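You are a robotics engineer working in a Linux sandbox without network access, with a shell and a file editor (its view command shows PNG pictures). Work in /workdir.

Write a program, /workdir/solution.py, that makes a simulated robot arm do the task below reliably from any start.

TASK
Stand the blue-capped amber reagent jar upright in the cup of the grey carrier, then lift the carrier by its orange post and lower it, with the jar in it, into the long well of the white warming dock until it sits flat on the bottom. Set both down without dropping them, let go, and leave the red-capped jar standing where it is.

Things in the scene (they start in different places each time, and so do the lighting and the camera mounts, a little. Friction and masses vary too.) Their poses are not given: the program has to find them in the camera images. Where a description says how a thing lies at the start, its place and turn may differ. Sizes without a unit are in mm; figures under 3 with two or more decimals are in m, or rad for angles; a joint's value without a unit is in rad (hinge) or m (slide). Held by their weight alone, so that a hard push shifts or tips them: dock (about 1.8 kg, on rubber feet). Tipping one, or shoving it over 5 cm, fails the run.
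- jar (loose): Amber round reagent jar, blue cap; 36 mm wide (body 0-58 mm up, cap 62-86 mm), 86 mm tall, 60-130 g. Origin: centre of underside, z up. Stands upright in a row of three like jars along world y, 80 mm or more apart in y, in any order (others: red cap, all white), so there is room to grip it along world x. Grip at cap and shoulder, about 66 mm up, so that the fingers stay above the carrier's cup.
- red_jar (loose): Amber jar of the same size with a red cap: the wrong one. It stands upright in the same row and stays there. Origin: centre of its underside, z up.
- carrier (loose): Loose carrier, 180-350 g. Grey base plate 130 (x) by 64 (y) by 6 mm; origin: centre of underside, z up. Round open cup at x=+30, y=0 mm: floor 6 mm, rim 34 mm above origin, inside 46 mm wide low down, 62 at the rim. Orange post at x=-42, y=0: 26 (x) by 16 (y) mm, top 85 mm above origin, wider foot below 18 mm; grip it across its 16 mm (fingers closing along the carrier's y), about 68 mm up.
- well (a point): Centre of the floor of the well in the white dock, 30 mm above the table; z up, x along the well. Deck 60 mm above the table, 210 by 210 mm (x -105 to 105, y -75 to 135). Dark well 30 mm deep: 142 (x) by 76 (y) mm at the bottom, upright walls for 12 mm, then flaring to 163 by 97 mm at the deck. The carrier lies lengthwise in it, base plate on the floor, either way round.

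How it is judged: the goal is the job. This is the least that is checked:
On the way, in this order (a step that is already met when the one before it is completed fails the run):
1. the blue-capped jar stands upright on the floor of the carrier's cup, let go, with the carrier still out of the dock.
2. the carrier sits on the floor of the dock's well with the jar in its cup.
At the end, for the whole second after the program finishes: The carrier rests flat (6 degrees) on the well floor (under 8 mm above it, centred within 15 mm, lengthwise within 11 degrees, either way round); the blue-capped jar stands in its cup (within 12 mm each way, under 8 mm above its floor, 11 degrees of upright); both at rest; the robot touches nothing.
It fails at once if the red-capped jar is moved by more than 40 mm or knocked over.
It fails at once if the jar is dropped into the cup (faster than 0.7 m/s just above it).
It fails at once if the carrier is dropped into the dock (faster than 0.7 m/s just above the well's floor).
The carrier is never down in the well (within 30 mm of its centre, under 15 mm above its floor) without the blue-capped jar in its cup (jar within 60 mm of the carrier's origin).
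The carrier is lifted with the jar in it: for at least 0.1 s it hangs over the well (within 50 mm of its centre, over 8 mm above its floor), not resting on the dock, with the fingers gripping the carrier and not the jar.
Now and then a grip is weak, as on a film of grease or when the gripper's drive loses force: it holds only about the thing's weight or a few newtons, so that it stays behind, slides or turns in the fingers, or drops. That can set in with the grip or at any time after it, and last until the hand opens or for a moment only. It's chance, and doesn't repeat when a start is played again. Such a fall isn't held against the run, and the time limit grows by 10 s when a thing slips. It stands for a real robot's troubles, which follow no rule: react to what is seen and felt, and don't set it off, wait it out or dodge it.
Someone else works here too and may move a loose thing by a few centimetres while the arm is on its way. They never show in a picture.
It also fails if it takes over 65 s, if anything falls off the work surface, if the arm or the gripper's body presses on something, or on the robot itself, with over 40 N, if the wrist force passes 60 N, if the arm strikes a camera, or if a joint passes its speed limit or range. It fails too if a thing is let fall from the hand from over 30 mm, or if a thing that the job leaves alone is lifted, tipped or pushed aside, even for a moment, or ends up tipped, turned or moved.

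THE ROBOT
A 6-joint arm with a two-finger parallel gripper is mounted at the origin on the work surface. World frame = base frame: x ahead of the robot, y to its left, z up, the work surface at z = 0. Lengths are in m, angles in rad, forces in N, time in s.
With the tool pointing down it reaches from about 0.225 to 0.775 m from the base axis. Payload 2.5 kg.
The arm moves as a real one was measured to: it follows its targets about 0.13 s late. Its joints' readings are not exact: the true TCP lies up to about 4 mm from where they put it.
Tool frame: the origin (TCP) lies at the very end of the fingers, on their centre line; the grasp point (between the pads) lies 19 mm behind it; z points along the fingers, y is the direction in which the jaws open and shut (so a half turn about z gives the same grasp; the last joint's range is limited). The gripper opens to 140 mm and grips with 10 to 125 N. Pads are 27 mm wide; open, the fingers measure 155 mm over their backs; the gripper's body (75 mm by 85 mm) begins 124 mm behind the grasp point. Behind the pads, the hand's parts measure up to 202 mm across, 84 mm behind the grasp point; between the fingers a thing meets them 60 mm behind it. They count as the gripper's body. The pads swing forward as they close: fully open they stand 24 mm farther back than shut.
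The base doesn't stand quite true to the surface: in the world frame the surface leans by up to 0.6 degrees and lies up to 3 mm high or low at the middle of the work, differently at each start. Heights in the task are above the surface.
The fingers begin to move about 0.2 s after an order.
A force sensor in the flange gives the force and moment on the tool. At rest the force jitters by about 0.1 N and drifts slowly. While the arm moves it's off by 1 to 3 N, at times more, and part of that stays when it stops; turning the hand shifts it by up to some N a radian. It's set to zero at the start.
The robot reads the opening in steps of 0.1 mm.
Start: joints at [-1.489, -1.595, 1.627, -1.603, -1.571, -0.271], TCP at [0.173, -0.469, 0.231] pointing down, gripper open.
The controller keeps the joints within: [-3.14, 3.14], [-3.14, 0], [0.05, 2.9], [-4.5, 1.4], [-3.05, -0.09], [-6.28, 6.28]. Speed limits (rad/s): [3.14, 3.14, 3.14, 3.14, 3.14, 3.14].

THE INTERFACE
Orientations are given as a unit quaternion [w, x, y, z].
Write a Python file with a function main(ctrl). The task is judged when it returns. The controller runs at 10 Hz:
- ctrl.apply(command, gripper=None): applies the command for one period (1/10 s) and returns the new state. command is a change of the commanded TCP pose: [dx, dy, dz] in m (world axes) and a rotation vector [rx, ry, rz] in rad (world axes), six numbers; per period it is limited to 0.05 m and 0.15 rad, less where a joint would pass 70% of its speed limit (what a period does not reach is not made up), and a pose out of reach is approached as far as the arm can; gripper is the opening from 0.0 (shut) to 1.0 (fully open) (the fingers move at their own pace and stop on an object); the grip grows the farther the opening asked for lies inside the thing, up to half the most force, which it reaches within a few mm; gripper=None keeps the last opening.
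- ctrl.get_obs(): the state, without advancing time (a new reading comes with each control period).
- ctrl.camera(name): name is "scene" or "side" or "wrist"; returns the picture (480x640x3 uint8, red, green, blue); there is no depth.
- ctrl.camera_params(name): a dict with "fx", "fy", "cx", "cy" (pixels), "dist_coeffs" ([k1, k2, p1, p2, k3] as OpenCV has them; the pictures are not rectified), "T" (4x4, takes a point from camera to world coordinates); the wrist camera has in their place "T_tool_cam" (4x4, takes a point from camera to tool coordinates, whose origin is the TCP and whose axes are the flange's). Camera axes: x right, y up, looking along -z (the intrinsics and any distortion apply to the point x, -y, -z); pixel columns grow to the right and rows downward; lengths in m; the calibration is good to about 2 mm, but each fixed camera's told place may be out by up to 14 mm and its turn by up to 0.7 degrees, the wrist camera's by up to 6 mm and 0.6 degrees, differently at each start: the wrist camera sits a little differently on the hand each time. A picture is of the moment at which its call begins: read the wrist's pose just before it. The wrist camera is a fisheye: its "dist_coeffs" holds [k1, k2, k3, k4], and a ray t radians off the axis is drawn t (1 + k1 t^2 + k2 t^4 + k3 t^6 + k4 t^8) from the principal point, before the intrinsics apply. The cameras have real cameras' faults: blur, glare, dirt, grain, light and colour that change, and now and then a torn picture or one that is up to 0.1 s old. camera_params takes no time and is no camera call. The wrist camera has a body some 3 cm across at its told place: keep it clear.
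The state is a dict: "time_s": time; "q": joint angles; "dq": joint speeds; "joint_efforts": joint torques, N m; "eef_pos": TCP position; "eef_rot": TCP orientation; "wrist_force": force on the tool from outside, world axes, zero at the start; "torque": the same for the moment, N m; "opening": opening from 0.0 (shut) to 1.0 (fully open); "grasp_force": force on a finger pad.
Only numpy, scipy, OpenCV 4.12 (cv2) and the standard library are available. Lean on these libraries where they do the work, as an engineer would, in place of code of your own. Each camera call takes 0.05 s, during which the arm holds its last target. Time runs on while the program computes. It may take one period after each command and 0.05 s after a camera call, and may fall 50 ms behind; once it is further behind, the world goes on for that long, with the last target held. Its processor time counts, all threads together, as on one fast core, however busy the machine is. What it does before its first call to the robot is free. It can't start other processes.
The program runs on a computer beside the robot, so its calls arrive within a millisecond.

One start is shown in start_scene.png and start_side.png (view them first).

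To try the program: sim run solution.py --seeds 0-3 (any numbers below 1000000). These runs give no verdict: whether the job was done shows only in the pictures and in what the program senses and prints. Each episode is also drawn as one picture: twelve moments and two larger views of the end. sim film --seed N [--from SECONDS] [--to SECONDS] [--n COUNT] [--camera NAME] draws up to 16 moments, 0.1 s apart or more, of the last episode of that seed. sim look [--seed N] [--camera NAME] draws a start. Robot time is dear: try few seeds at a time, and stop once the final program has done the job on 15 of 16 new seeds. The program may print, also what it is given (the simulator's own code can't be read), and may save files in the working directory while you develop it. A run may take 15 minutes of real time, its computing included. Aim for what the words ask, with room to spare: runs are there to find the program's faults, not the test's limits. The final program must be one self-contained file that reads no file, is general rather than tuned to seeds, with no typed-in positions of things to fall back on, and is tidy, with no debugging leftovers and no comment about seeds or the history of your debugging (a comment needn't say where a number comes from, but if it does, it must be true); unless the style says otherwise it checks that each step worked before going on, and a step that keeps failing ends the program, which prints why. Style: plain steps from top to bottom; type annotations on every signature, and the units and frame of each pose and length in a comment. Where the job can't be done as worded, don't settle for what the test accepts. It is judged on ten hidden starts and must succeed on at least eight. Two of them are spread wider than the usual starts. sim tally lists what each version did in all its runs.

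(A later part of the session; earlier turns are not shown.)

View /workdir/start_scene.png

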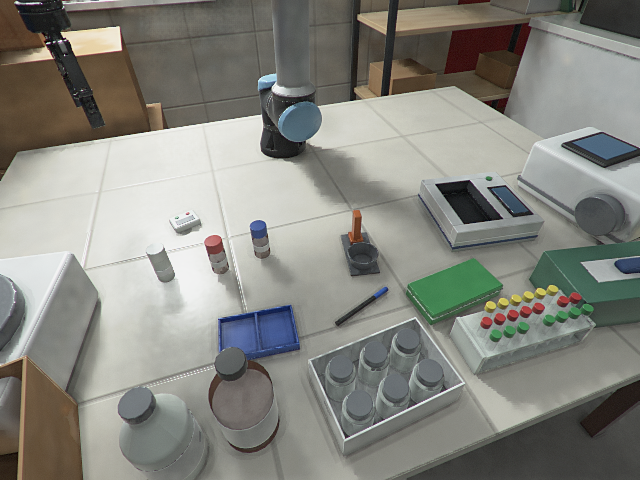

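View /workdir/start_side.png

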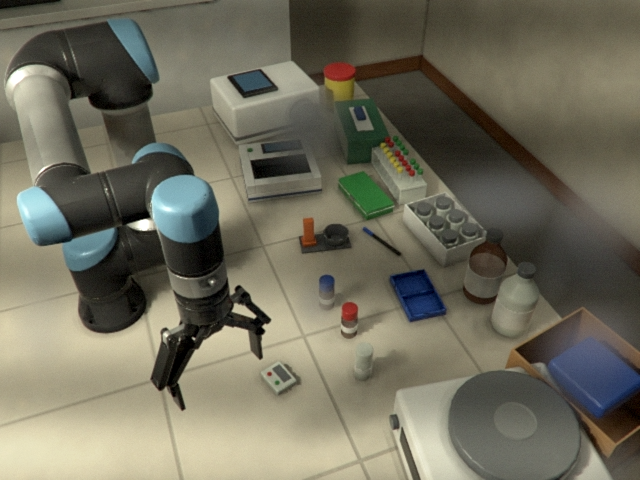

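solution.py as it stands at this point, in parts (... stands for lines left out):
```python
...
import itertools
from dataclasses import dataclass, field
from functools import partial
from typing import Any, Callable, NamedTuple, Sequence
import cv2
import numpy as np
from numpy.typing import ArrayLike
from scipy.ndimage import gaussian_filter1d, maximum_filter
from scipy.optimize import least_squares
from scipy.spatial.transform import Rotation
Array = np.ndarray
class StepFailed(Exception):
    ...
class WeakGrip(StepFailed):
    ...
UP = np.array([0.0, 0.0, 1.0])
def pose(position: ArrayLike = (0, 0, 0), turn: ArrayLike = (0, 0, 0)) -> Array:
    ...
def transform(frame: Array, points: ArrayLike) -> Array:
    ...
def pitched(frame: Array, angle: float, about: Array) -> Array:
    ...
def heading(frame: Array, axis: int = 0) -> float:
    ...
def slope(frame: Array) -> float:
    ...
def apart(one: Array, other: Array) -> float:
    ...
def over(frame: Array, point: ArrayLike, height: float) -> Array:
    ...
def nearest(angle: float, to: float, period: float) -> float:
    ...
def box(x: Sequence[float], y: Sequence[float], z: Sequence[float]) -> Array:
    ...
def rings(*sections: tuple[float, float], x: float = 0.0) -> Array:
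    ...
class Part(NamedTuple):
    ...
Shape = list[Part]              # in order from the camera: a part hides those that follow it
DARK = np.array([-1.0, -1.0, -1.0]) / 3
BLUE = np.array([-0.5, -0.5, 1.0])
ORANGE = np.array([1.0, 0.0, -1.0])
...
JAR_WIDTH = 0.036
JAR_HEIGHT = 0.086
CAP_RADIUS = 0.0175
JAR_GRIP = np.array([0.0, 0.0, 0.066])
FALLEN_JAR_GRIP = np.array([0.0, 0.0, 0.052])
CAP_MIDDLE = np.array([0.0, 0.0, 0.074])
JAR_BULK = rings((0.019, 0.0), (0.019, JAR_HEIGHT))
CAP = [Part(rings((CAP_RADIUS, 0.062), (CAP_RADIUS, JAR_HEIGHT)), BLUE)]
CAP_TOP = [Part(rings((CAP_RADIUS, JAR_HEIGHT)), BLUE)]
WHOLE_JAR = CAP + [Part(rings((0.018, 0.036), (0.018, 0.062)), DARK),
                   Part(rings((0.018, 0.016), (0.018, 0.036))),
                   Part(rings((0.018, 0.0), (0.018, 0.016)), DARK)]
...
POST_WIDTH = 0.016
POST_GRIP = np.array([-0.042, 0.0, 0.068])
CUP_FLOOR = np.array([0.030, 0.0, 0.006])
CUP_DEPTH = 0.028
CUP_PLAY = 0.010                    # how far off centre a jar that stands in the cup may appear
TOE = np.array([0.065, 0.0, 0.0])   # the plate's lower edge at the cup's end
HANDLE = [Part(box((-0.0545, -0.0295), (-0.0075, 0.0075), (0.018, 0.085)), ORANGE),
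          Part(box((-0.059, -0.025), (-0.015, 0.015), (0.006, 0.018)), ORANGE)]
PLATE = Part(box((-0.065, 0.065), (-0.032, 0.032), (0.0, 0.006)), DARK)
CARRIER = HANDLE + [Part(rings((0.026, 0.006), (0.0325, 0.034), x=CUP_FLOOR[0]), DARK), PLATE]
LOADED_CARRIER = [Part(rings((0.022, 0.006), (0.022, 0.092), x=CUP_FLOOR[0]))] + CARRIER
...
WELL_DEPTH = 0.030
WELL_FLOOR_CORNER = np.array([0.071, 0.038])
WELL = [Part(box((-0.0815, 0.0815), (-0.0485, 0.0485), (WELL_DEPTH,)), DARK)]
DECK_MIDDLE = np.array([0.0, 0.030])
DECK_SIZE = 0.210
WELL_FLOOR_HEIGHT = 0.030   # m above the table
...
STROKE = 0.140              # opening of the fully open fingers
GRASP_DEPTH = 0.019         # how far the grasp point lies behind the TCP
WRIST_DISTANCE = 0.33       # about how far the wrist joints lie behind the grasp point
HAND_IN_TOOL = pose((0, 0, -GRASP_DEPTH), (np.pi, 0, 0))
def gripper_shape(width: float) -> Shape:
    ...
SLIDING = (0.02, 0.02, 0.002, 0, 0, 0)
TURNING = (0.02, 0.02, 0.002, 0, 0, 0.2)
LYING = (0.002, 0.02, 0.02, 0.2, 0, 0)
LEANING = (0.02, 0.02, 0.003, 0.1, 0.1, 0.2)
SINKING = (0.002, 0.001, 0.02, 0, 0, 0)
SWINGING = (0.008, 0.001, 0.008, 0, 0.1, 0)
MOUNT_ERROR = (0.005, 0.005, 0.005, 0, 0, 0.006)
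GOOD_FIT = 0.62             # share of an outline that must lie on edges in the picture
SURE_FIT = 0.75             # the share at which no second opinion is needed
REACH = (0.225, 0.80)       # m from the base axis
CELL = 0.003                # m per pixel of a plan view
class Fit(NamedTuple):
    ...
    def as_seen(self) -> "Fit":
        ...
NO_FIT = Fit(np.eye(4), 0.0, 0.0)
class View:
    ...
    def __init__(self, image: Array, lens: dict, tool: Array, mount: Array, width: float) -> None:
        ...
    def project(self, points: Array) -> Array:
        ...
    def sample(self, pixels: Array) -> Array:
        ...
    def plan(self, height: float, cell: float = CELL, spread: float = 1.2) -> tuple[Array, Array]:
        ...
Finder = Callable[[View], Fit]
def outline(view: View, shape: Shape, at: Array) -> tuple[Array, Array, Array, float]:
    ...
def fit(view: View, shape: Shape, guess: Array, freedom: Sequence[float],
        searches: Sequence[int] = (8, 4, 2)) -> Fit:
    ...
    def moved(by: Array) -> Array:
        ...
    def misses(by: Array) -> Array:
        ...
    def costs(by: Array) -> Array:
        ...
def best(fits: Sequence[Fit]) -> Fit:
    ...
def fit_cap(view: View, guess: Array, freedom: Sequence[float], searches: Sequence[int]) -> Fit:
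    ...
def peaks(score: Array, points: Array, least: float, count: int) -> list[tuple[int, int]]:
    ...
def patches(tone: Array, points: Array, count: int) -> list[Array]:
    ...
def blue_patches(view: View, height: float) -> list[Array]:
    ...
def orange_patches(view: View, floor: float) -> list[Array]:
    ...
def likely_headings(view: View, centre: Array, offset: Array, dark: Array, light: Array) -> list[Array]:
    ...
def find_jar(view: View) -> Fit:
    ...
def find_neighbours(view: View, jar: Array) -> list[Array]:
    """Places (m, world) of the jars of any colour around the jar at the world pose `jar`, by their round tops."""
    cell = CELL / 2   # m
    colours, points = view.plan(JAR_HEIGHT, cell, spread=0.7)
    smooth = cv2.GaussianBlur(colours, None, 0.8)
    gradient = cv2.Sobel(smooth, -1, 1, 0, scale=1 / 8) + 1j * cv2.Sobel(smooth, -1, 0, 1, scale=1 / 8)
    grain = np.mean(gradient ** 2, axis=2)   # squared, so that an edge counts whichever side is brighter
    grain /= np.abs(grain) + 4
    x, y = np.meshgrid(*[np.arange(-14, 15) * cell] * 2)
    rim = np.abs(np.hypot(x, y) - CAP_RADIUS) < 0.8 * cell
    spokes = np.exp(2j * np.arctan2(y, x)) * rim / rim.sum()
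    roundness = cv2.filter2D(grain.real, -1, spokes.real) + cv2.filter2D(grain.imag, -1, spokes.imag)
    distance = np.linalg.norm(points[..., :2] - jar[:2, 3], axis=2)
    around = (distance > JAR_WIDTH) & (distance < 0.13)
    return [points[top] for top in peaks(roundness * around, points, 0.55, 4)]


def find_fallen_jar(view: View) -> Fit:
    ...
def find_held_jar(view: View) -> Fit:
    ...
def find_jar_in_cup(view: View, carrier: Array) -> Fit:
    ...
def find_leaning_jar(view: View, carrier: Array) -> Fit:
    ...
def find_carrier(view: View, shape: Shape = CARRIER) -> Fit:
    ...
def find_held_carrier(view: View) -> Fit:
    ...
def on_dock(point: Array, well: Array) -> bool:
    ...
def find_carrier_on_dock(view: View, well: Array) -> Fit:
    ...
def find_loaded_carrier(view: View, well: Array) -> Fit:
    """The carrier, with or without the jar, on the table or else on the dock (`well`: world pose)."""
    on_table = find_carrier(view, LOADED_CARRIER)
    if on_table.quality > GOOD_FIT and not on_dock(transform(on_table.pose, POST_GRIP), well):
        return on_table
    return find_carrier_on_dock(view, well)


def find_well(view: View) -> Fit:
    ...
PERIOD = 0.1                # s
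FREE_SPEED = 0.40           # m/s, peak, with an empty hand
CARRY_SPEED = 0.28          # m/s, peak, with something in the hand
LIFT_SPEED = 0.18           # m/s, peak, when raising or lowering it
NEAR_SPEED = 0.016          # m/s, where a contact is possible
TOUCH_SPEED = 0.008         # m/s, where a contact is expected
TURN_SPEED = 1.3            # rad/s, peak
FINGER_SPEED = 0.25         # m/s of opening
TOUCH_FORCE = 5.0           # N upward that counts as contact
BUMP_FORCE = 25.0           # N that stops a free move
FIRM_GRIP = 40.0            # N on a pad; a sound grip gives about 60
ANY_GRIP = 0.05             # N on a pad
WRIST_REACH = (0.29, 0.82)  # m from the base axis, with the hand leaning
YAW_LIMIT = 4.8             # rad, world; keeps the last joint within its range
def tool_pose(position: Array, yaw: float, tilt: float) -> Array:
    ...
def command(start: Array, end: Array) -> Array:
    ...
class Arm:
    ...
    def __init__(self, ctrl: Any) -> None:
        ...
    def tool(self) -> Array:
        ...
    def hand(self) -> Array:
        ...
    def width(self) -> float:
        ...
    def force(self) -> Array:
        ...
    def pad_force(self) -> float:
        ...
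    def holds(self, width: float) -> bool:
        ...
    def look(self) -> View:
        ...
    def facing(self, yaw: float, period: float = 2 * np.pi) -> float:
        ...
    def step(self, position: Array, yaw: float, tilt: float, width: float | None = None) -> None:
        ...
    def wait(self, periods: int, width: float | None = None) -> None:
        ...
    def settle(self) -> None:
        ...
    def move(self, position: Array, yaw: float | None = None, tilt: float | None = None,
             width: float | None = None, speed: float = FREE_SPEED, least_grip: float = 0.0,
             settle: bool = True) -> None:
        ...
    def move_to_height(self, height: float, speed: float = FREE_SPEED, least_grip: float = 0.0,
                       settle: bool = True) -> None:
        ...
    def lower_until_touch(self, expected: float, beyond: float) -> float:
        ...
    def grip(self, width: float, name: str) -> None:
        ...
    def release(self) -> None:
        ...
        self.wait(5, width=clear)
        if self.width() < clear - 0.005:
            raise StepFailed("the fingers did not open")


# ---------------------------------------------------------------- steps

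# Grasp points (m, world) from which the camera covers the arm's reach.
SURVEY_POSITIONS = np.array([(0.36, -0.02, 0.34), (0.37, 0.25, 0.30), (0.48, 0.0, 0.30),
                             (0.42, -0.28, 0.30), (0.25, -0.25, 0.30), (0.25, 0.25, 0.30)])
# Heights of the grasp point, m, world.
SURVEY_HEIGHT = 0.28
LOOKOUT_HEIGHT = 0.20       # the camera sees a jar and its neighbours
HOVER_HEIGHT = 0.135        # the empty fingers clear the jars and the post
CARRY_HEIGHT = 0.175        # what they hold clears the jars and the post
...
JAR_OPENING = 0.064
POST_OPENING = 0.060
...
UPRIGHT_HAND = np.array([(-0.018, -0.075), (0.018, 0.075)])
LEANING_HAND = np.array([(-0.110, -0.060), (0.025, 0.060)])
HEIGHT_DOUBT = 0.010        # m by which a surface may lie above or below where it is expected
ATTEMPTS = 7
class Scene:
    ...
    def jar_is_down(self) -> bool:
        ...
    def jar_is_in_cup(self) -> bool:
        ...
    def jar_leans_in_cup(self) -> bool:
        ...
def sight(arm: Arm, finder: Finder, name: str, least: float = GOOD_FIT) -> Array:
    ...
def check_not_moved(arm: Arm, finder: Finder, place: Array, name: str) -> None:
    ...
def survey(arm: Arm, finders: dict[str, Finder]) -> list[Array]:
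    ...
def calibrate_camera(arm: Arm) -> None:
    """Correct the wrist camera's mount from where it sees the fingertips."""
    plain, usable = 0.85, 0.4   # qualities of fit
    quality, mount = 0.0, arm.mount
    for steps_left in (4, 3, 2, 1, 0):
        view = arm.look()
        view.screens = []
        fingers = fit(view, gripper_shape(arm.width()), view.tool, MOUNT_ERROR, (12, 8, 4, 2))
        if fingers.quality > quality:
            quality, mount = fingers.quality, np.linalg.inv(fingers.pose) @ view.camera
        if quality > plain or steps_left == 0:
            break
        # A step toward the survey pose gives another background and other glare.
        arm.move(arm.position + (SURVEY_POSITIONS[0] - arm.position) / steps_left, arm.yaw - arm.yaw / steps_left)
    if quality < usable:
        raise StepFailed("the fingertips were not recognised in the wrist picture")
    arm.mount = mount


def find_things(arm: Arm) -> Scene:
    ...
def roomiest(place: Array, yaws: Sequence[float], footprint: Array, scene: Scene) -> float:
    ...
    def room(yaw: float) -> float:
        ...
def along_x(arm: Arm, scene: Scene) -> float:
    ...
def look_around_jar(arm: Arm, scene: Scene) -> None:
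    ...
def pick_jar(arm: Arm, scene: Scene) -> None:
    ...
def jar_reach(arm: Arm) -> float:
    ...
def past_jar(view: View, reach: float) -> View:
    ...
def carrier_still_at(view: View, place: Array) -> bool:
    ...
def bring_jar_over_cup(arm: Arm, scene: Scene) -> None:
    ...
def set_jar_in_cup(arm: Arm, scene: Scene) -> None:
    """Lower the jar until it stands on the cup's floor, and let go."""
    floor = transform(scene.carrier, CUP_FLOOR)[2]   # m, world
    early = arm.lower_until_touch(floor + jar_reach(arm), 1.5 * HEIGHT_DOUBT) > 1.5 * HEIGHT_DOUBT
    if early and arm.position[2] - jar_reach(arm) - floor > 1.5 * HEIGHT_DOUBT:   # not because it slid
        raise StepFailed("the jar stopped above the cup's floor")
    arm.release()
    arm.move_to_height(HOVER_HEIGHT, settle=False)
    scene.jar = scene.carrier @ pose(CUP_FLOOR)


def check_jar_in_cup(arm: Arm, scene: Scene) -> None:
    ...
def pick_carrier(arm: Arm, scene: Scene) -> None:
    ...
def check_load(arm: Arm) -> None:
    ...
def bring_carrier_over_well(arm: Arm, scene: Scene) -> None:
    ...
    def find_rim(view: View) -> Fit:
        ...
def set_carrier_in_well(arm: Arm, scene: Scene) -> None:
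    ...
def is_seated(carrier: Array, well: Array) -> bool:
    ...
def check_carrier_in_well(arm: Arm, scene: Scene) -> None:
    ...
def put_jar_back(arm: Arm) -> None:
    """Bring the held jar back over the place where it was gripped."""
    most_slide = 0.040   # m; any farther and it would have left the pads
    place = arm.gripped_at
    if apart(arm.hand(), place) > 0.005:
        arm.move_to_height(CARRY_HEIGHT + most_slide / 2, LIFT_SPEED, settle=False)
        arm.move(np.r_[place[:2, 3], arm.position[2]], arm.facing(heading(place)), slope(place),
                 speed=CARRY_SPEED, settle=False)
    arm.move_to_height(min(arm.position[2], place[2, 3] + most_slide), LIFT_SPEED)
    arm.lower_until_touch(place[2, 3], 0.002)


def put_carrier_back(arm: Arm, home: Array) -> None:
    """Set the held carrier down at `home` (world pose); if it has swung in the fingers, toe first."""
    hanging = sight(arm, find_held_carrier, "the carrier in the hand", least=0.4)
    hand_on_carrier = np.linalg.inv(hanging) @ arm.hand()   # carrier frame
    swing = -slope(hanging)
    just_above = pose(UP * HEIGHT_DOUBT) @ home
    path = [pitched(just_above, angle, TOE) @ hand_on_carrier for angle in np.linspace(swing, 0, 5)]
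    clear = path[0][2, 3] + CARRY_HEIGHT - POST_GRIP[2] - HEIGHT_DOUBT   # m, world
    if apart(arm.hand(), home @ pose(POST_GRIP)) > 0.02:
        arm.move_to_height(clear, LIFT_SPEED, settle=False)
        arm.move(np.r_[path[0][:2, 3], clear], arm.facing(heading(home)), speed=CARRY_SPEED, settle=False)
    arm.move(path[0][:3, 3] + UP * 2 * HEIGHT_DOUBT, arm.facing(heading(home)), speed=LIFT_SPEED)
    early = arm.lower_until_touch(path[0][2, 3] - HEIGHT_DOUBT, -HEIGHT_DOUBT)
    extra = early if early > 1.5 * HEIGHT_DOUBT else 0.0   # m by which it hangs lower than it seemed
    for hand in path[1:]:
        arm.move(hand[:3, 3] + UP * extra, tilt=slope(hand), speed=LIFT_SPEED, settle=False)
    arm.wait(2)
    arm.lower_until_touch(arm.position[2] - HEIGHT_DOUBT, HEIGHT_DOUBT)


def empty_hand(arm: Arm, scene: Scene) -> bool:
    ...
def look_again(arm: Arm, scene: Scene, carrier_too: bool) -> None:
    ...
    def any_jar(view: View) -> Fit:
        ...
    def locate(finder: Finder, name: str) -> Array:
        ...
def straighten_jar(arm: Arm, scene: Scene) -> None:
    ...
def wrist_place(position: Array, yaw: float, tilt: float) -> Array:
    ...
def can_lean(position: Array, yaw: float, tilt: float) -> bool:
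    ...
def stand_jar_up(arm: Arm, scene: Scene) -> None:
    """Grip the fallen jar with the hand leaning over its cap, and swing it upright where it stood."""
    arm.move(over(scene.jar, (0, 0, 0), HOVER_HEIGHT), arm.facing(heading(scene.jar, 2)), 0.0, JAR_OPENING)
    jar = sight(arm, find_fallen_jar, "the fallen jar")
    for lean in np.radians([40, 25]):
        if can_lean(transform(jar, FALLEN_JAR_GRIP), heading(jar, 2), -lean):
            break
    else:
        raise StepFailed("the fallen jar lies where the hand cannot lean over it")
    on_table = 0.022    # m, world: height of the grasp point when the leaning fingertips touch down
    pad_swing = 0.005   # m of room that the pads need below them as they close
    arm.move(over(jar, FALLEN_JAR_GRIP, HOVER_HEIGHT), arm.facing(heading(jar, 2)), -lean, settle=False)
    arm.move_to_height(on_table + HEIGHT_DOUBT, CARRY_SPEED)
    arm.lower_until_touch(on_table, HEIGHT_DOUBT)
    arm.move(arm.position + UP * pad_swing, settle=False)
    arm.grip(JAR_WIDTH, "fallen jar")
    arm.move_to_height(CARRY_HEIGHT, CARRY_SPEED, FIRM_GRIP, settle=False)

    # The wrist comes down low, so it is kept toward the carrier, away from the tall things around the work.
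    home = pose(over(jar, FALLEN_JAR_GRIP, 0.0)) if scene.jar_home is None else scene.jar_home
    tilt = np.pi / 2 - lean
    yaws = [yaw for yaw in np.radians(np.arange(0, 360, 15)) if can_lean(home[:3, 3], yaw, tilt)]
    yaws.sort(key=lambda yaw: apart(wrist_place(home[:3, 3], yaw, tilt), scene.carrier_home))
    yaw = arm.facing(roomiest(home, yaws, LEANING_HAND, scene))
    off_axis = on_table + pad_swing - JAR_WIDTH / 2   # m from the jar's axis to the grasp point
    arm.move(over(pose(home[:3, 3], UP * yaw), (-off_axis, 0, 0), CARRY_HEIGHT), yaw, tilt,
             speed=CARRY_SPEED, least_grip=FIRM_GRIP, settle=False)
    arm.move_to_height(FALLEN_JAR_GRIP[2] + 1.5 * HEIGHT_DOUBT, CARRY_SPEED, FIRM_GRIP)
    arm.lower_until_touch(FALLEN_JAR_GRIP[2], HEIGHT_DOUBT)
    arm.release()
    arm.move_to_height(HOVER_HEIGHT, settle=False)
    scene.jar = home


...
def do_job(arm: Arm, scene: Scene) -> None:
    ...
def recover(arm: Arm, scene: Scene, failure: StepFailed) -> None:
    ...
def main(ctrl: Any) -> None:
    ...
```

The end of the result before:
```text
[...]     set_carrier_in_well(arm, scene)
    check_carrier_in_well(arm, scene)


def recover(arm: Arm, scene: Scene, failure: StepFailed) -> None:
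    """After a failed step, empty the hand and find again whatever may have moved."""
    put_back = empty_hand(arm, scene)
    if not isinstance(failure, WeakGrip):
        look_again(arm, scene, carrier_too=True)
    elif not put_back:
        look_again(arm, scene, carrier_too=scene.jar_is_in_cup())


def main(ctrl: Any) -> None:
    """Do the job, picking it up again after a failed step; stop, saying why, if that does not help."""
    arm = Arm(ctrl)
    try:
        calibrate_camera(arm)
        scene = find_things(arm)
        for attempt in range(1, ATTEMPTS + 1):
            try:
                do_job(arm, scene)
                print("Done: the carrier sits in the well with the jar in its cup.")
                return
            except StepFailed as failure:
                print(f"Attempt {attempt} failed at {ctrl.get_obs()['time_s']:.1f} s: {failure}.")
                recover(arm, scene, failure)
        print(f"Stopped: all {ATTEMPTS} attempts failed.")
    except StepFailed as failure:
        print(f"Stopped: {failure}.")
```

```bash
cd /workdir; python3 - <<'E'
s=open('solution.py').read()
def R(a,b):
    global s
    assert s.count(a)==1,(s.count(a),a)
    s=s.replace(a,b)
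R('''"""Places (m, world) of the jars of any colour around the jar at the world pose `jar`, by their round tops."""''','''"""Middles (m, world) of the round tops, of any colour, around the jar at the world pose `jar`."""''')
R('''        arm.move(arm.position + (SURVEY_POSITIONS[0] - arm.position) / steps_left, arm.yaw - arm.yaw / steps_left)
''','''        share = 1 / steps_left
        arm.move(arm.position + share * (SURVEY_POSITIONS[0] - arm.position), (1 - share) * arm.yaw)
''')
R("floor + jar_reach(arm), 1.5 * HEIGHT_DOUBT)","floor + jar_reach(arm), HEIGHT_DOUBT)")
R('''    arm.move_to_height(HOVER_HEIGHT, settle=False)
    scene.jar = scene.carrier @''','''    arm.move_to_height(scene.carrier[2, 3] + HOVER_HEIGHT, settle=False)
    scene.jar = scene.carrier @''')
R('''    early = arm.lower_until_touch(path[0][2, 3] - HEIGHT_DOUBT, -HEIGHT_DOUBT)
    extra = early if early > 1.5 * HEIGHT_DOUBT else 0.0   # m by which it hangs lower than it seemed
''','''    early = arm.lower_until_touch(path[0][2, 3], 0.0)
    extra = early + HEIGHT_DOUBT if early > 0.005 else 0.0   # m by which it hangs lower than it seemed
''')
R('"""Bring the held jar back over the place where it was gripped."""','"""Set the held jar down where it was gripped."""')
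R('''    on_table = find_carrier(view, LOADED_CARRIER)''','''    on_table = find_carrier(view, LOADED_CARRIER)''')
R("# Grasp points (m, world) from which the camera covers the arm's reach.","# Grasp points (m, world) from which the camera covers the table in front of the arm.")
R('''    just_above = pose(UP * HEIGHT_DOUBT) @ home
''','''    just_above = pose(UP * HEIGHT_DOUBT) @ home             # world, like the hand's poses in `path`
''')
open('solution.py','w').write(s)
import ast,re
t=ast.parse(s)
for n in ast.walk(t):
    if isinstance(n,ast.FunctionDef):
        if n.returns is None or any(a.annotation is None and a.arg!='self' for a in n.args.args): print('unannotated',n.name)
        if len(re.findall(r'\b'+n.name+r'\b',s))<2: print('unused',n.name)
for n in t.body:
    if isinstance(n,ast.Assign) and len(re.findall(r'\b'+n.targets[0].id+r'\b',s))<2: print('unused',n.targets[0].id)
E
sim run solution.py --seeds 300-303 | grep -v printed;  sim run solution.py --seeds 304-307 | grep -v printed
```

```text
unused main
seed 300: ran (38.84 s, 1.74 s of it while the program computed)
  peaks (forces smoothed over 0.04 s; joint_speed as a share of its limit): {'wrist_N': 11.72, 'joint_speed': 0.46}; upsets: ['jar was moved 15 mm at 4.6 s']
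    Attempt 1 failed at 9.7 s: the grip fell to 27 N.
    Attempt 2 failed at 14.2 s: the grip fell to 34 N.
    Done: the carrier sits in the well with the jar in its cup.
seed 301: ran (31.32 s, 1.02 s of it while the program computed)
  peaks (forces smoothed over 0.04 s; joint_speed as a share of its limit): {'wrist_N': 11.13, 'joint_speed': 0.35}; upsets: ['jar was moved 23 mm at 4.5 s']
    Done: the carrier sits in the well with the jar in its cup.
seed 302: ran (30.22 s, 1.22 s of it while the program computed)
  peaks (forces smoothed over 0.04 s; joint_speed as a share of its limit): {'wrist_N': 12.34, 'joint_speed': 0.36}; upsets: ['jar was moved 35 mm at 4.4 s']
    Done: the carrier sits in the well with the jar in its cup.
seed 303: ran (29.8 s, 0.7 s of it while the program computed)
  peaks (forces smoothed over 0.04 s; joint_speed as a share of its limit): {'wrist_N': 10.98, 'joint_speed': 0.33}
    Done: the carrier sits in the well with the jar in its cup.
seed 300 drawn, picture: /workdir/pics/film_49_300.png
seed 301 drawn, picture: /workdir/pics/film_49_301.png
seed 302 drawn, picture: /workdir/pics/film_49_302.png
seed 303 drawn, picture: /workdir/pics/film_49_303.png
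4 run
seed 304: ran (30.97 s, 1.27 s of it while the program computed)
  peaks (forces smoothed over 0.04 s; joint_speed as a share of its limit): {'wrist_N': 18.05, 'joint_speed': 0.45}
    Done: the carrier sits in the well with the jar in its cup.
seed 305: ran (30.75 s, 1.15 s of it while the program computed)
  peaks (forces smoothed over 0.04 s; joint_speed as a share of its limit): {'wrist_N': 13.56, 'joint_speed': 0.43}; upsets: ['jar was moved 32 mm at 4.4 s']
    Done: the carrier sits in the well with the jar in its cup.
seed 306: stopped at 65.00 s: out of time (65.0 s, 3.3 s of it while the program computed)
  peaks (forces smoothed over 0.04 s; joint_speed as a share of its limit): {'wrist_N': 11.64, 'joint_speed': 0.31}; upsets: ['jar was moved 31 mm at 0.9 s']
    Attempt 1 failed at 12.0 s: the jar in the hand was not seen.
    Attempt 2 failed at 32.0 s: the jar in the hand was not seen.
    Attempt 3 failed at 51.8 s: the jar in the hand was not seen.
seed 307: ran (30.54 s, 1.24 s of it while the program computed)
  peaks (forces smoothed over 0.04 s; joint_speed as a share of its limit): {'wrist_N': 15.36, 'joint_speed': 0.51}
    Done: the carrier sits in the well with the jar in its cup.
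seed 304 drawn, picture: /workdir/pics/film_53_304.png
seed 305 drawn, picture: /workdir/pics/film_53_305.png
seed 306 drawn, picture: /workdir/pics/film_53_306.png
seed 307 drawn, picture: /workdir/pics/film_53_307.png
4 run
```

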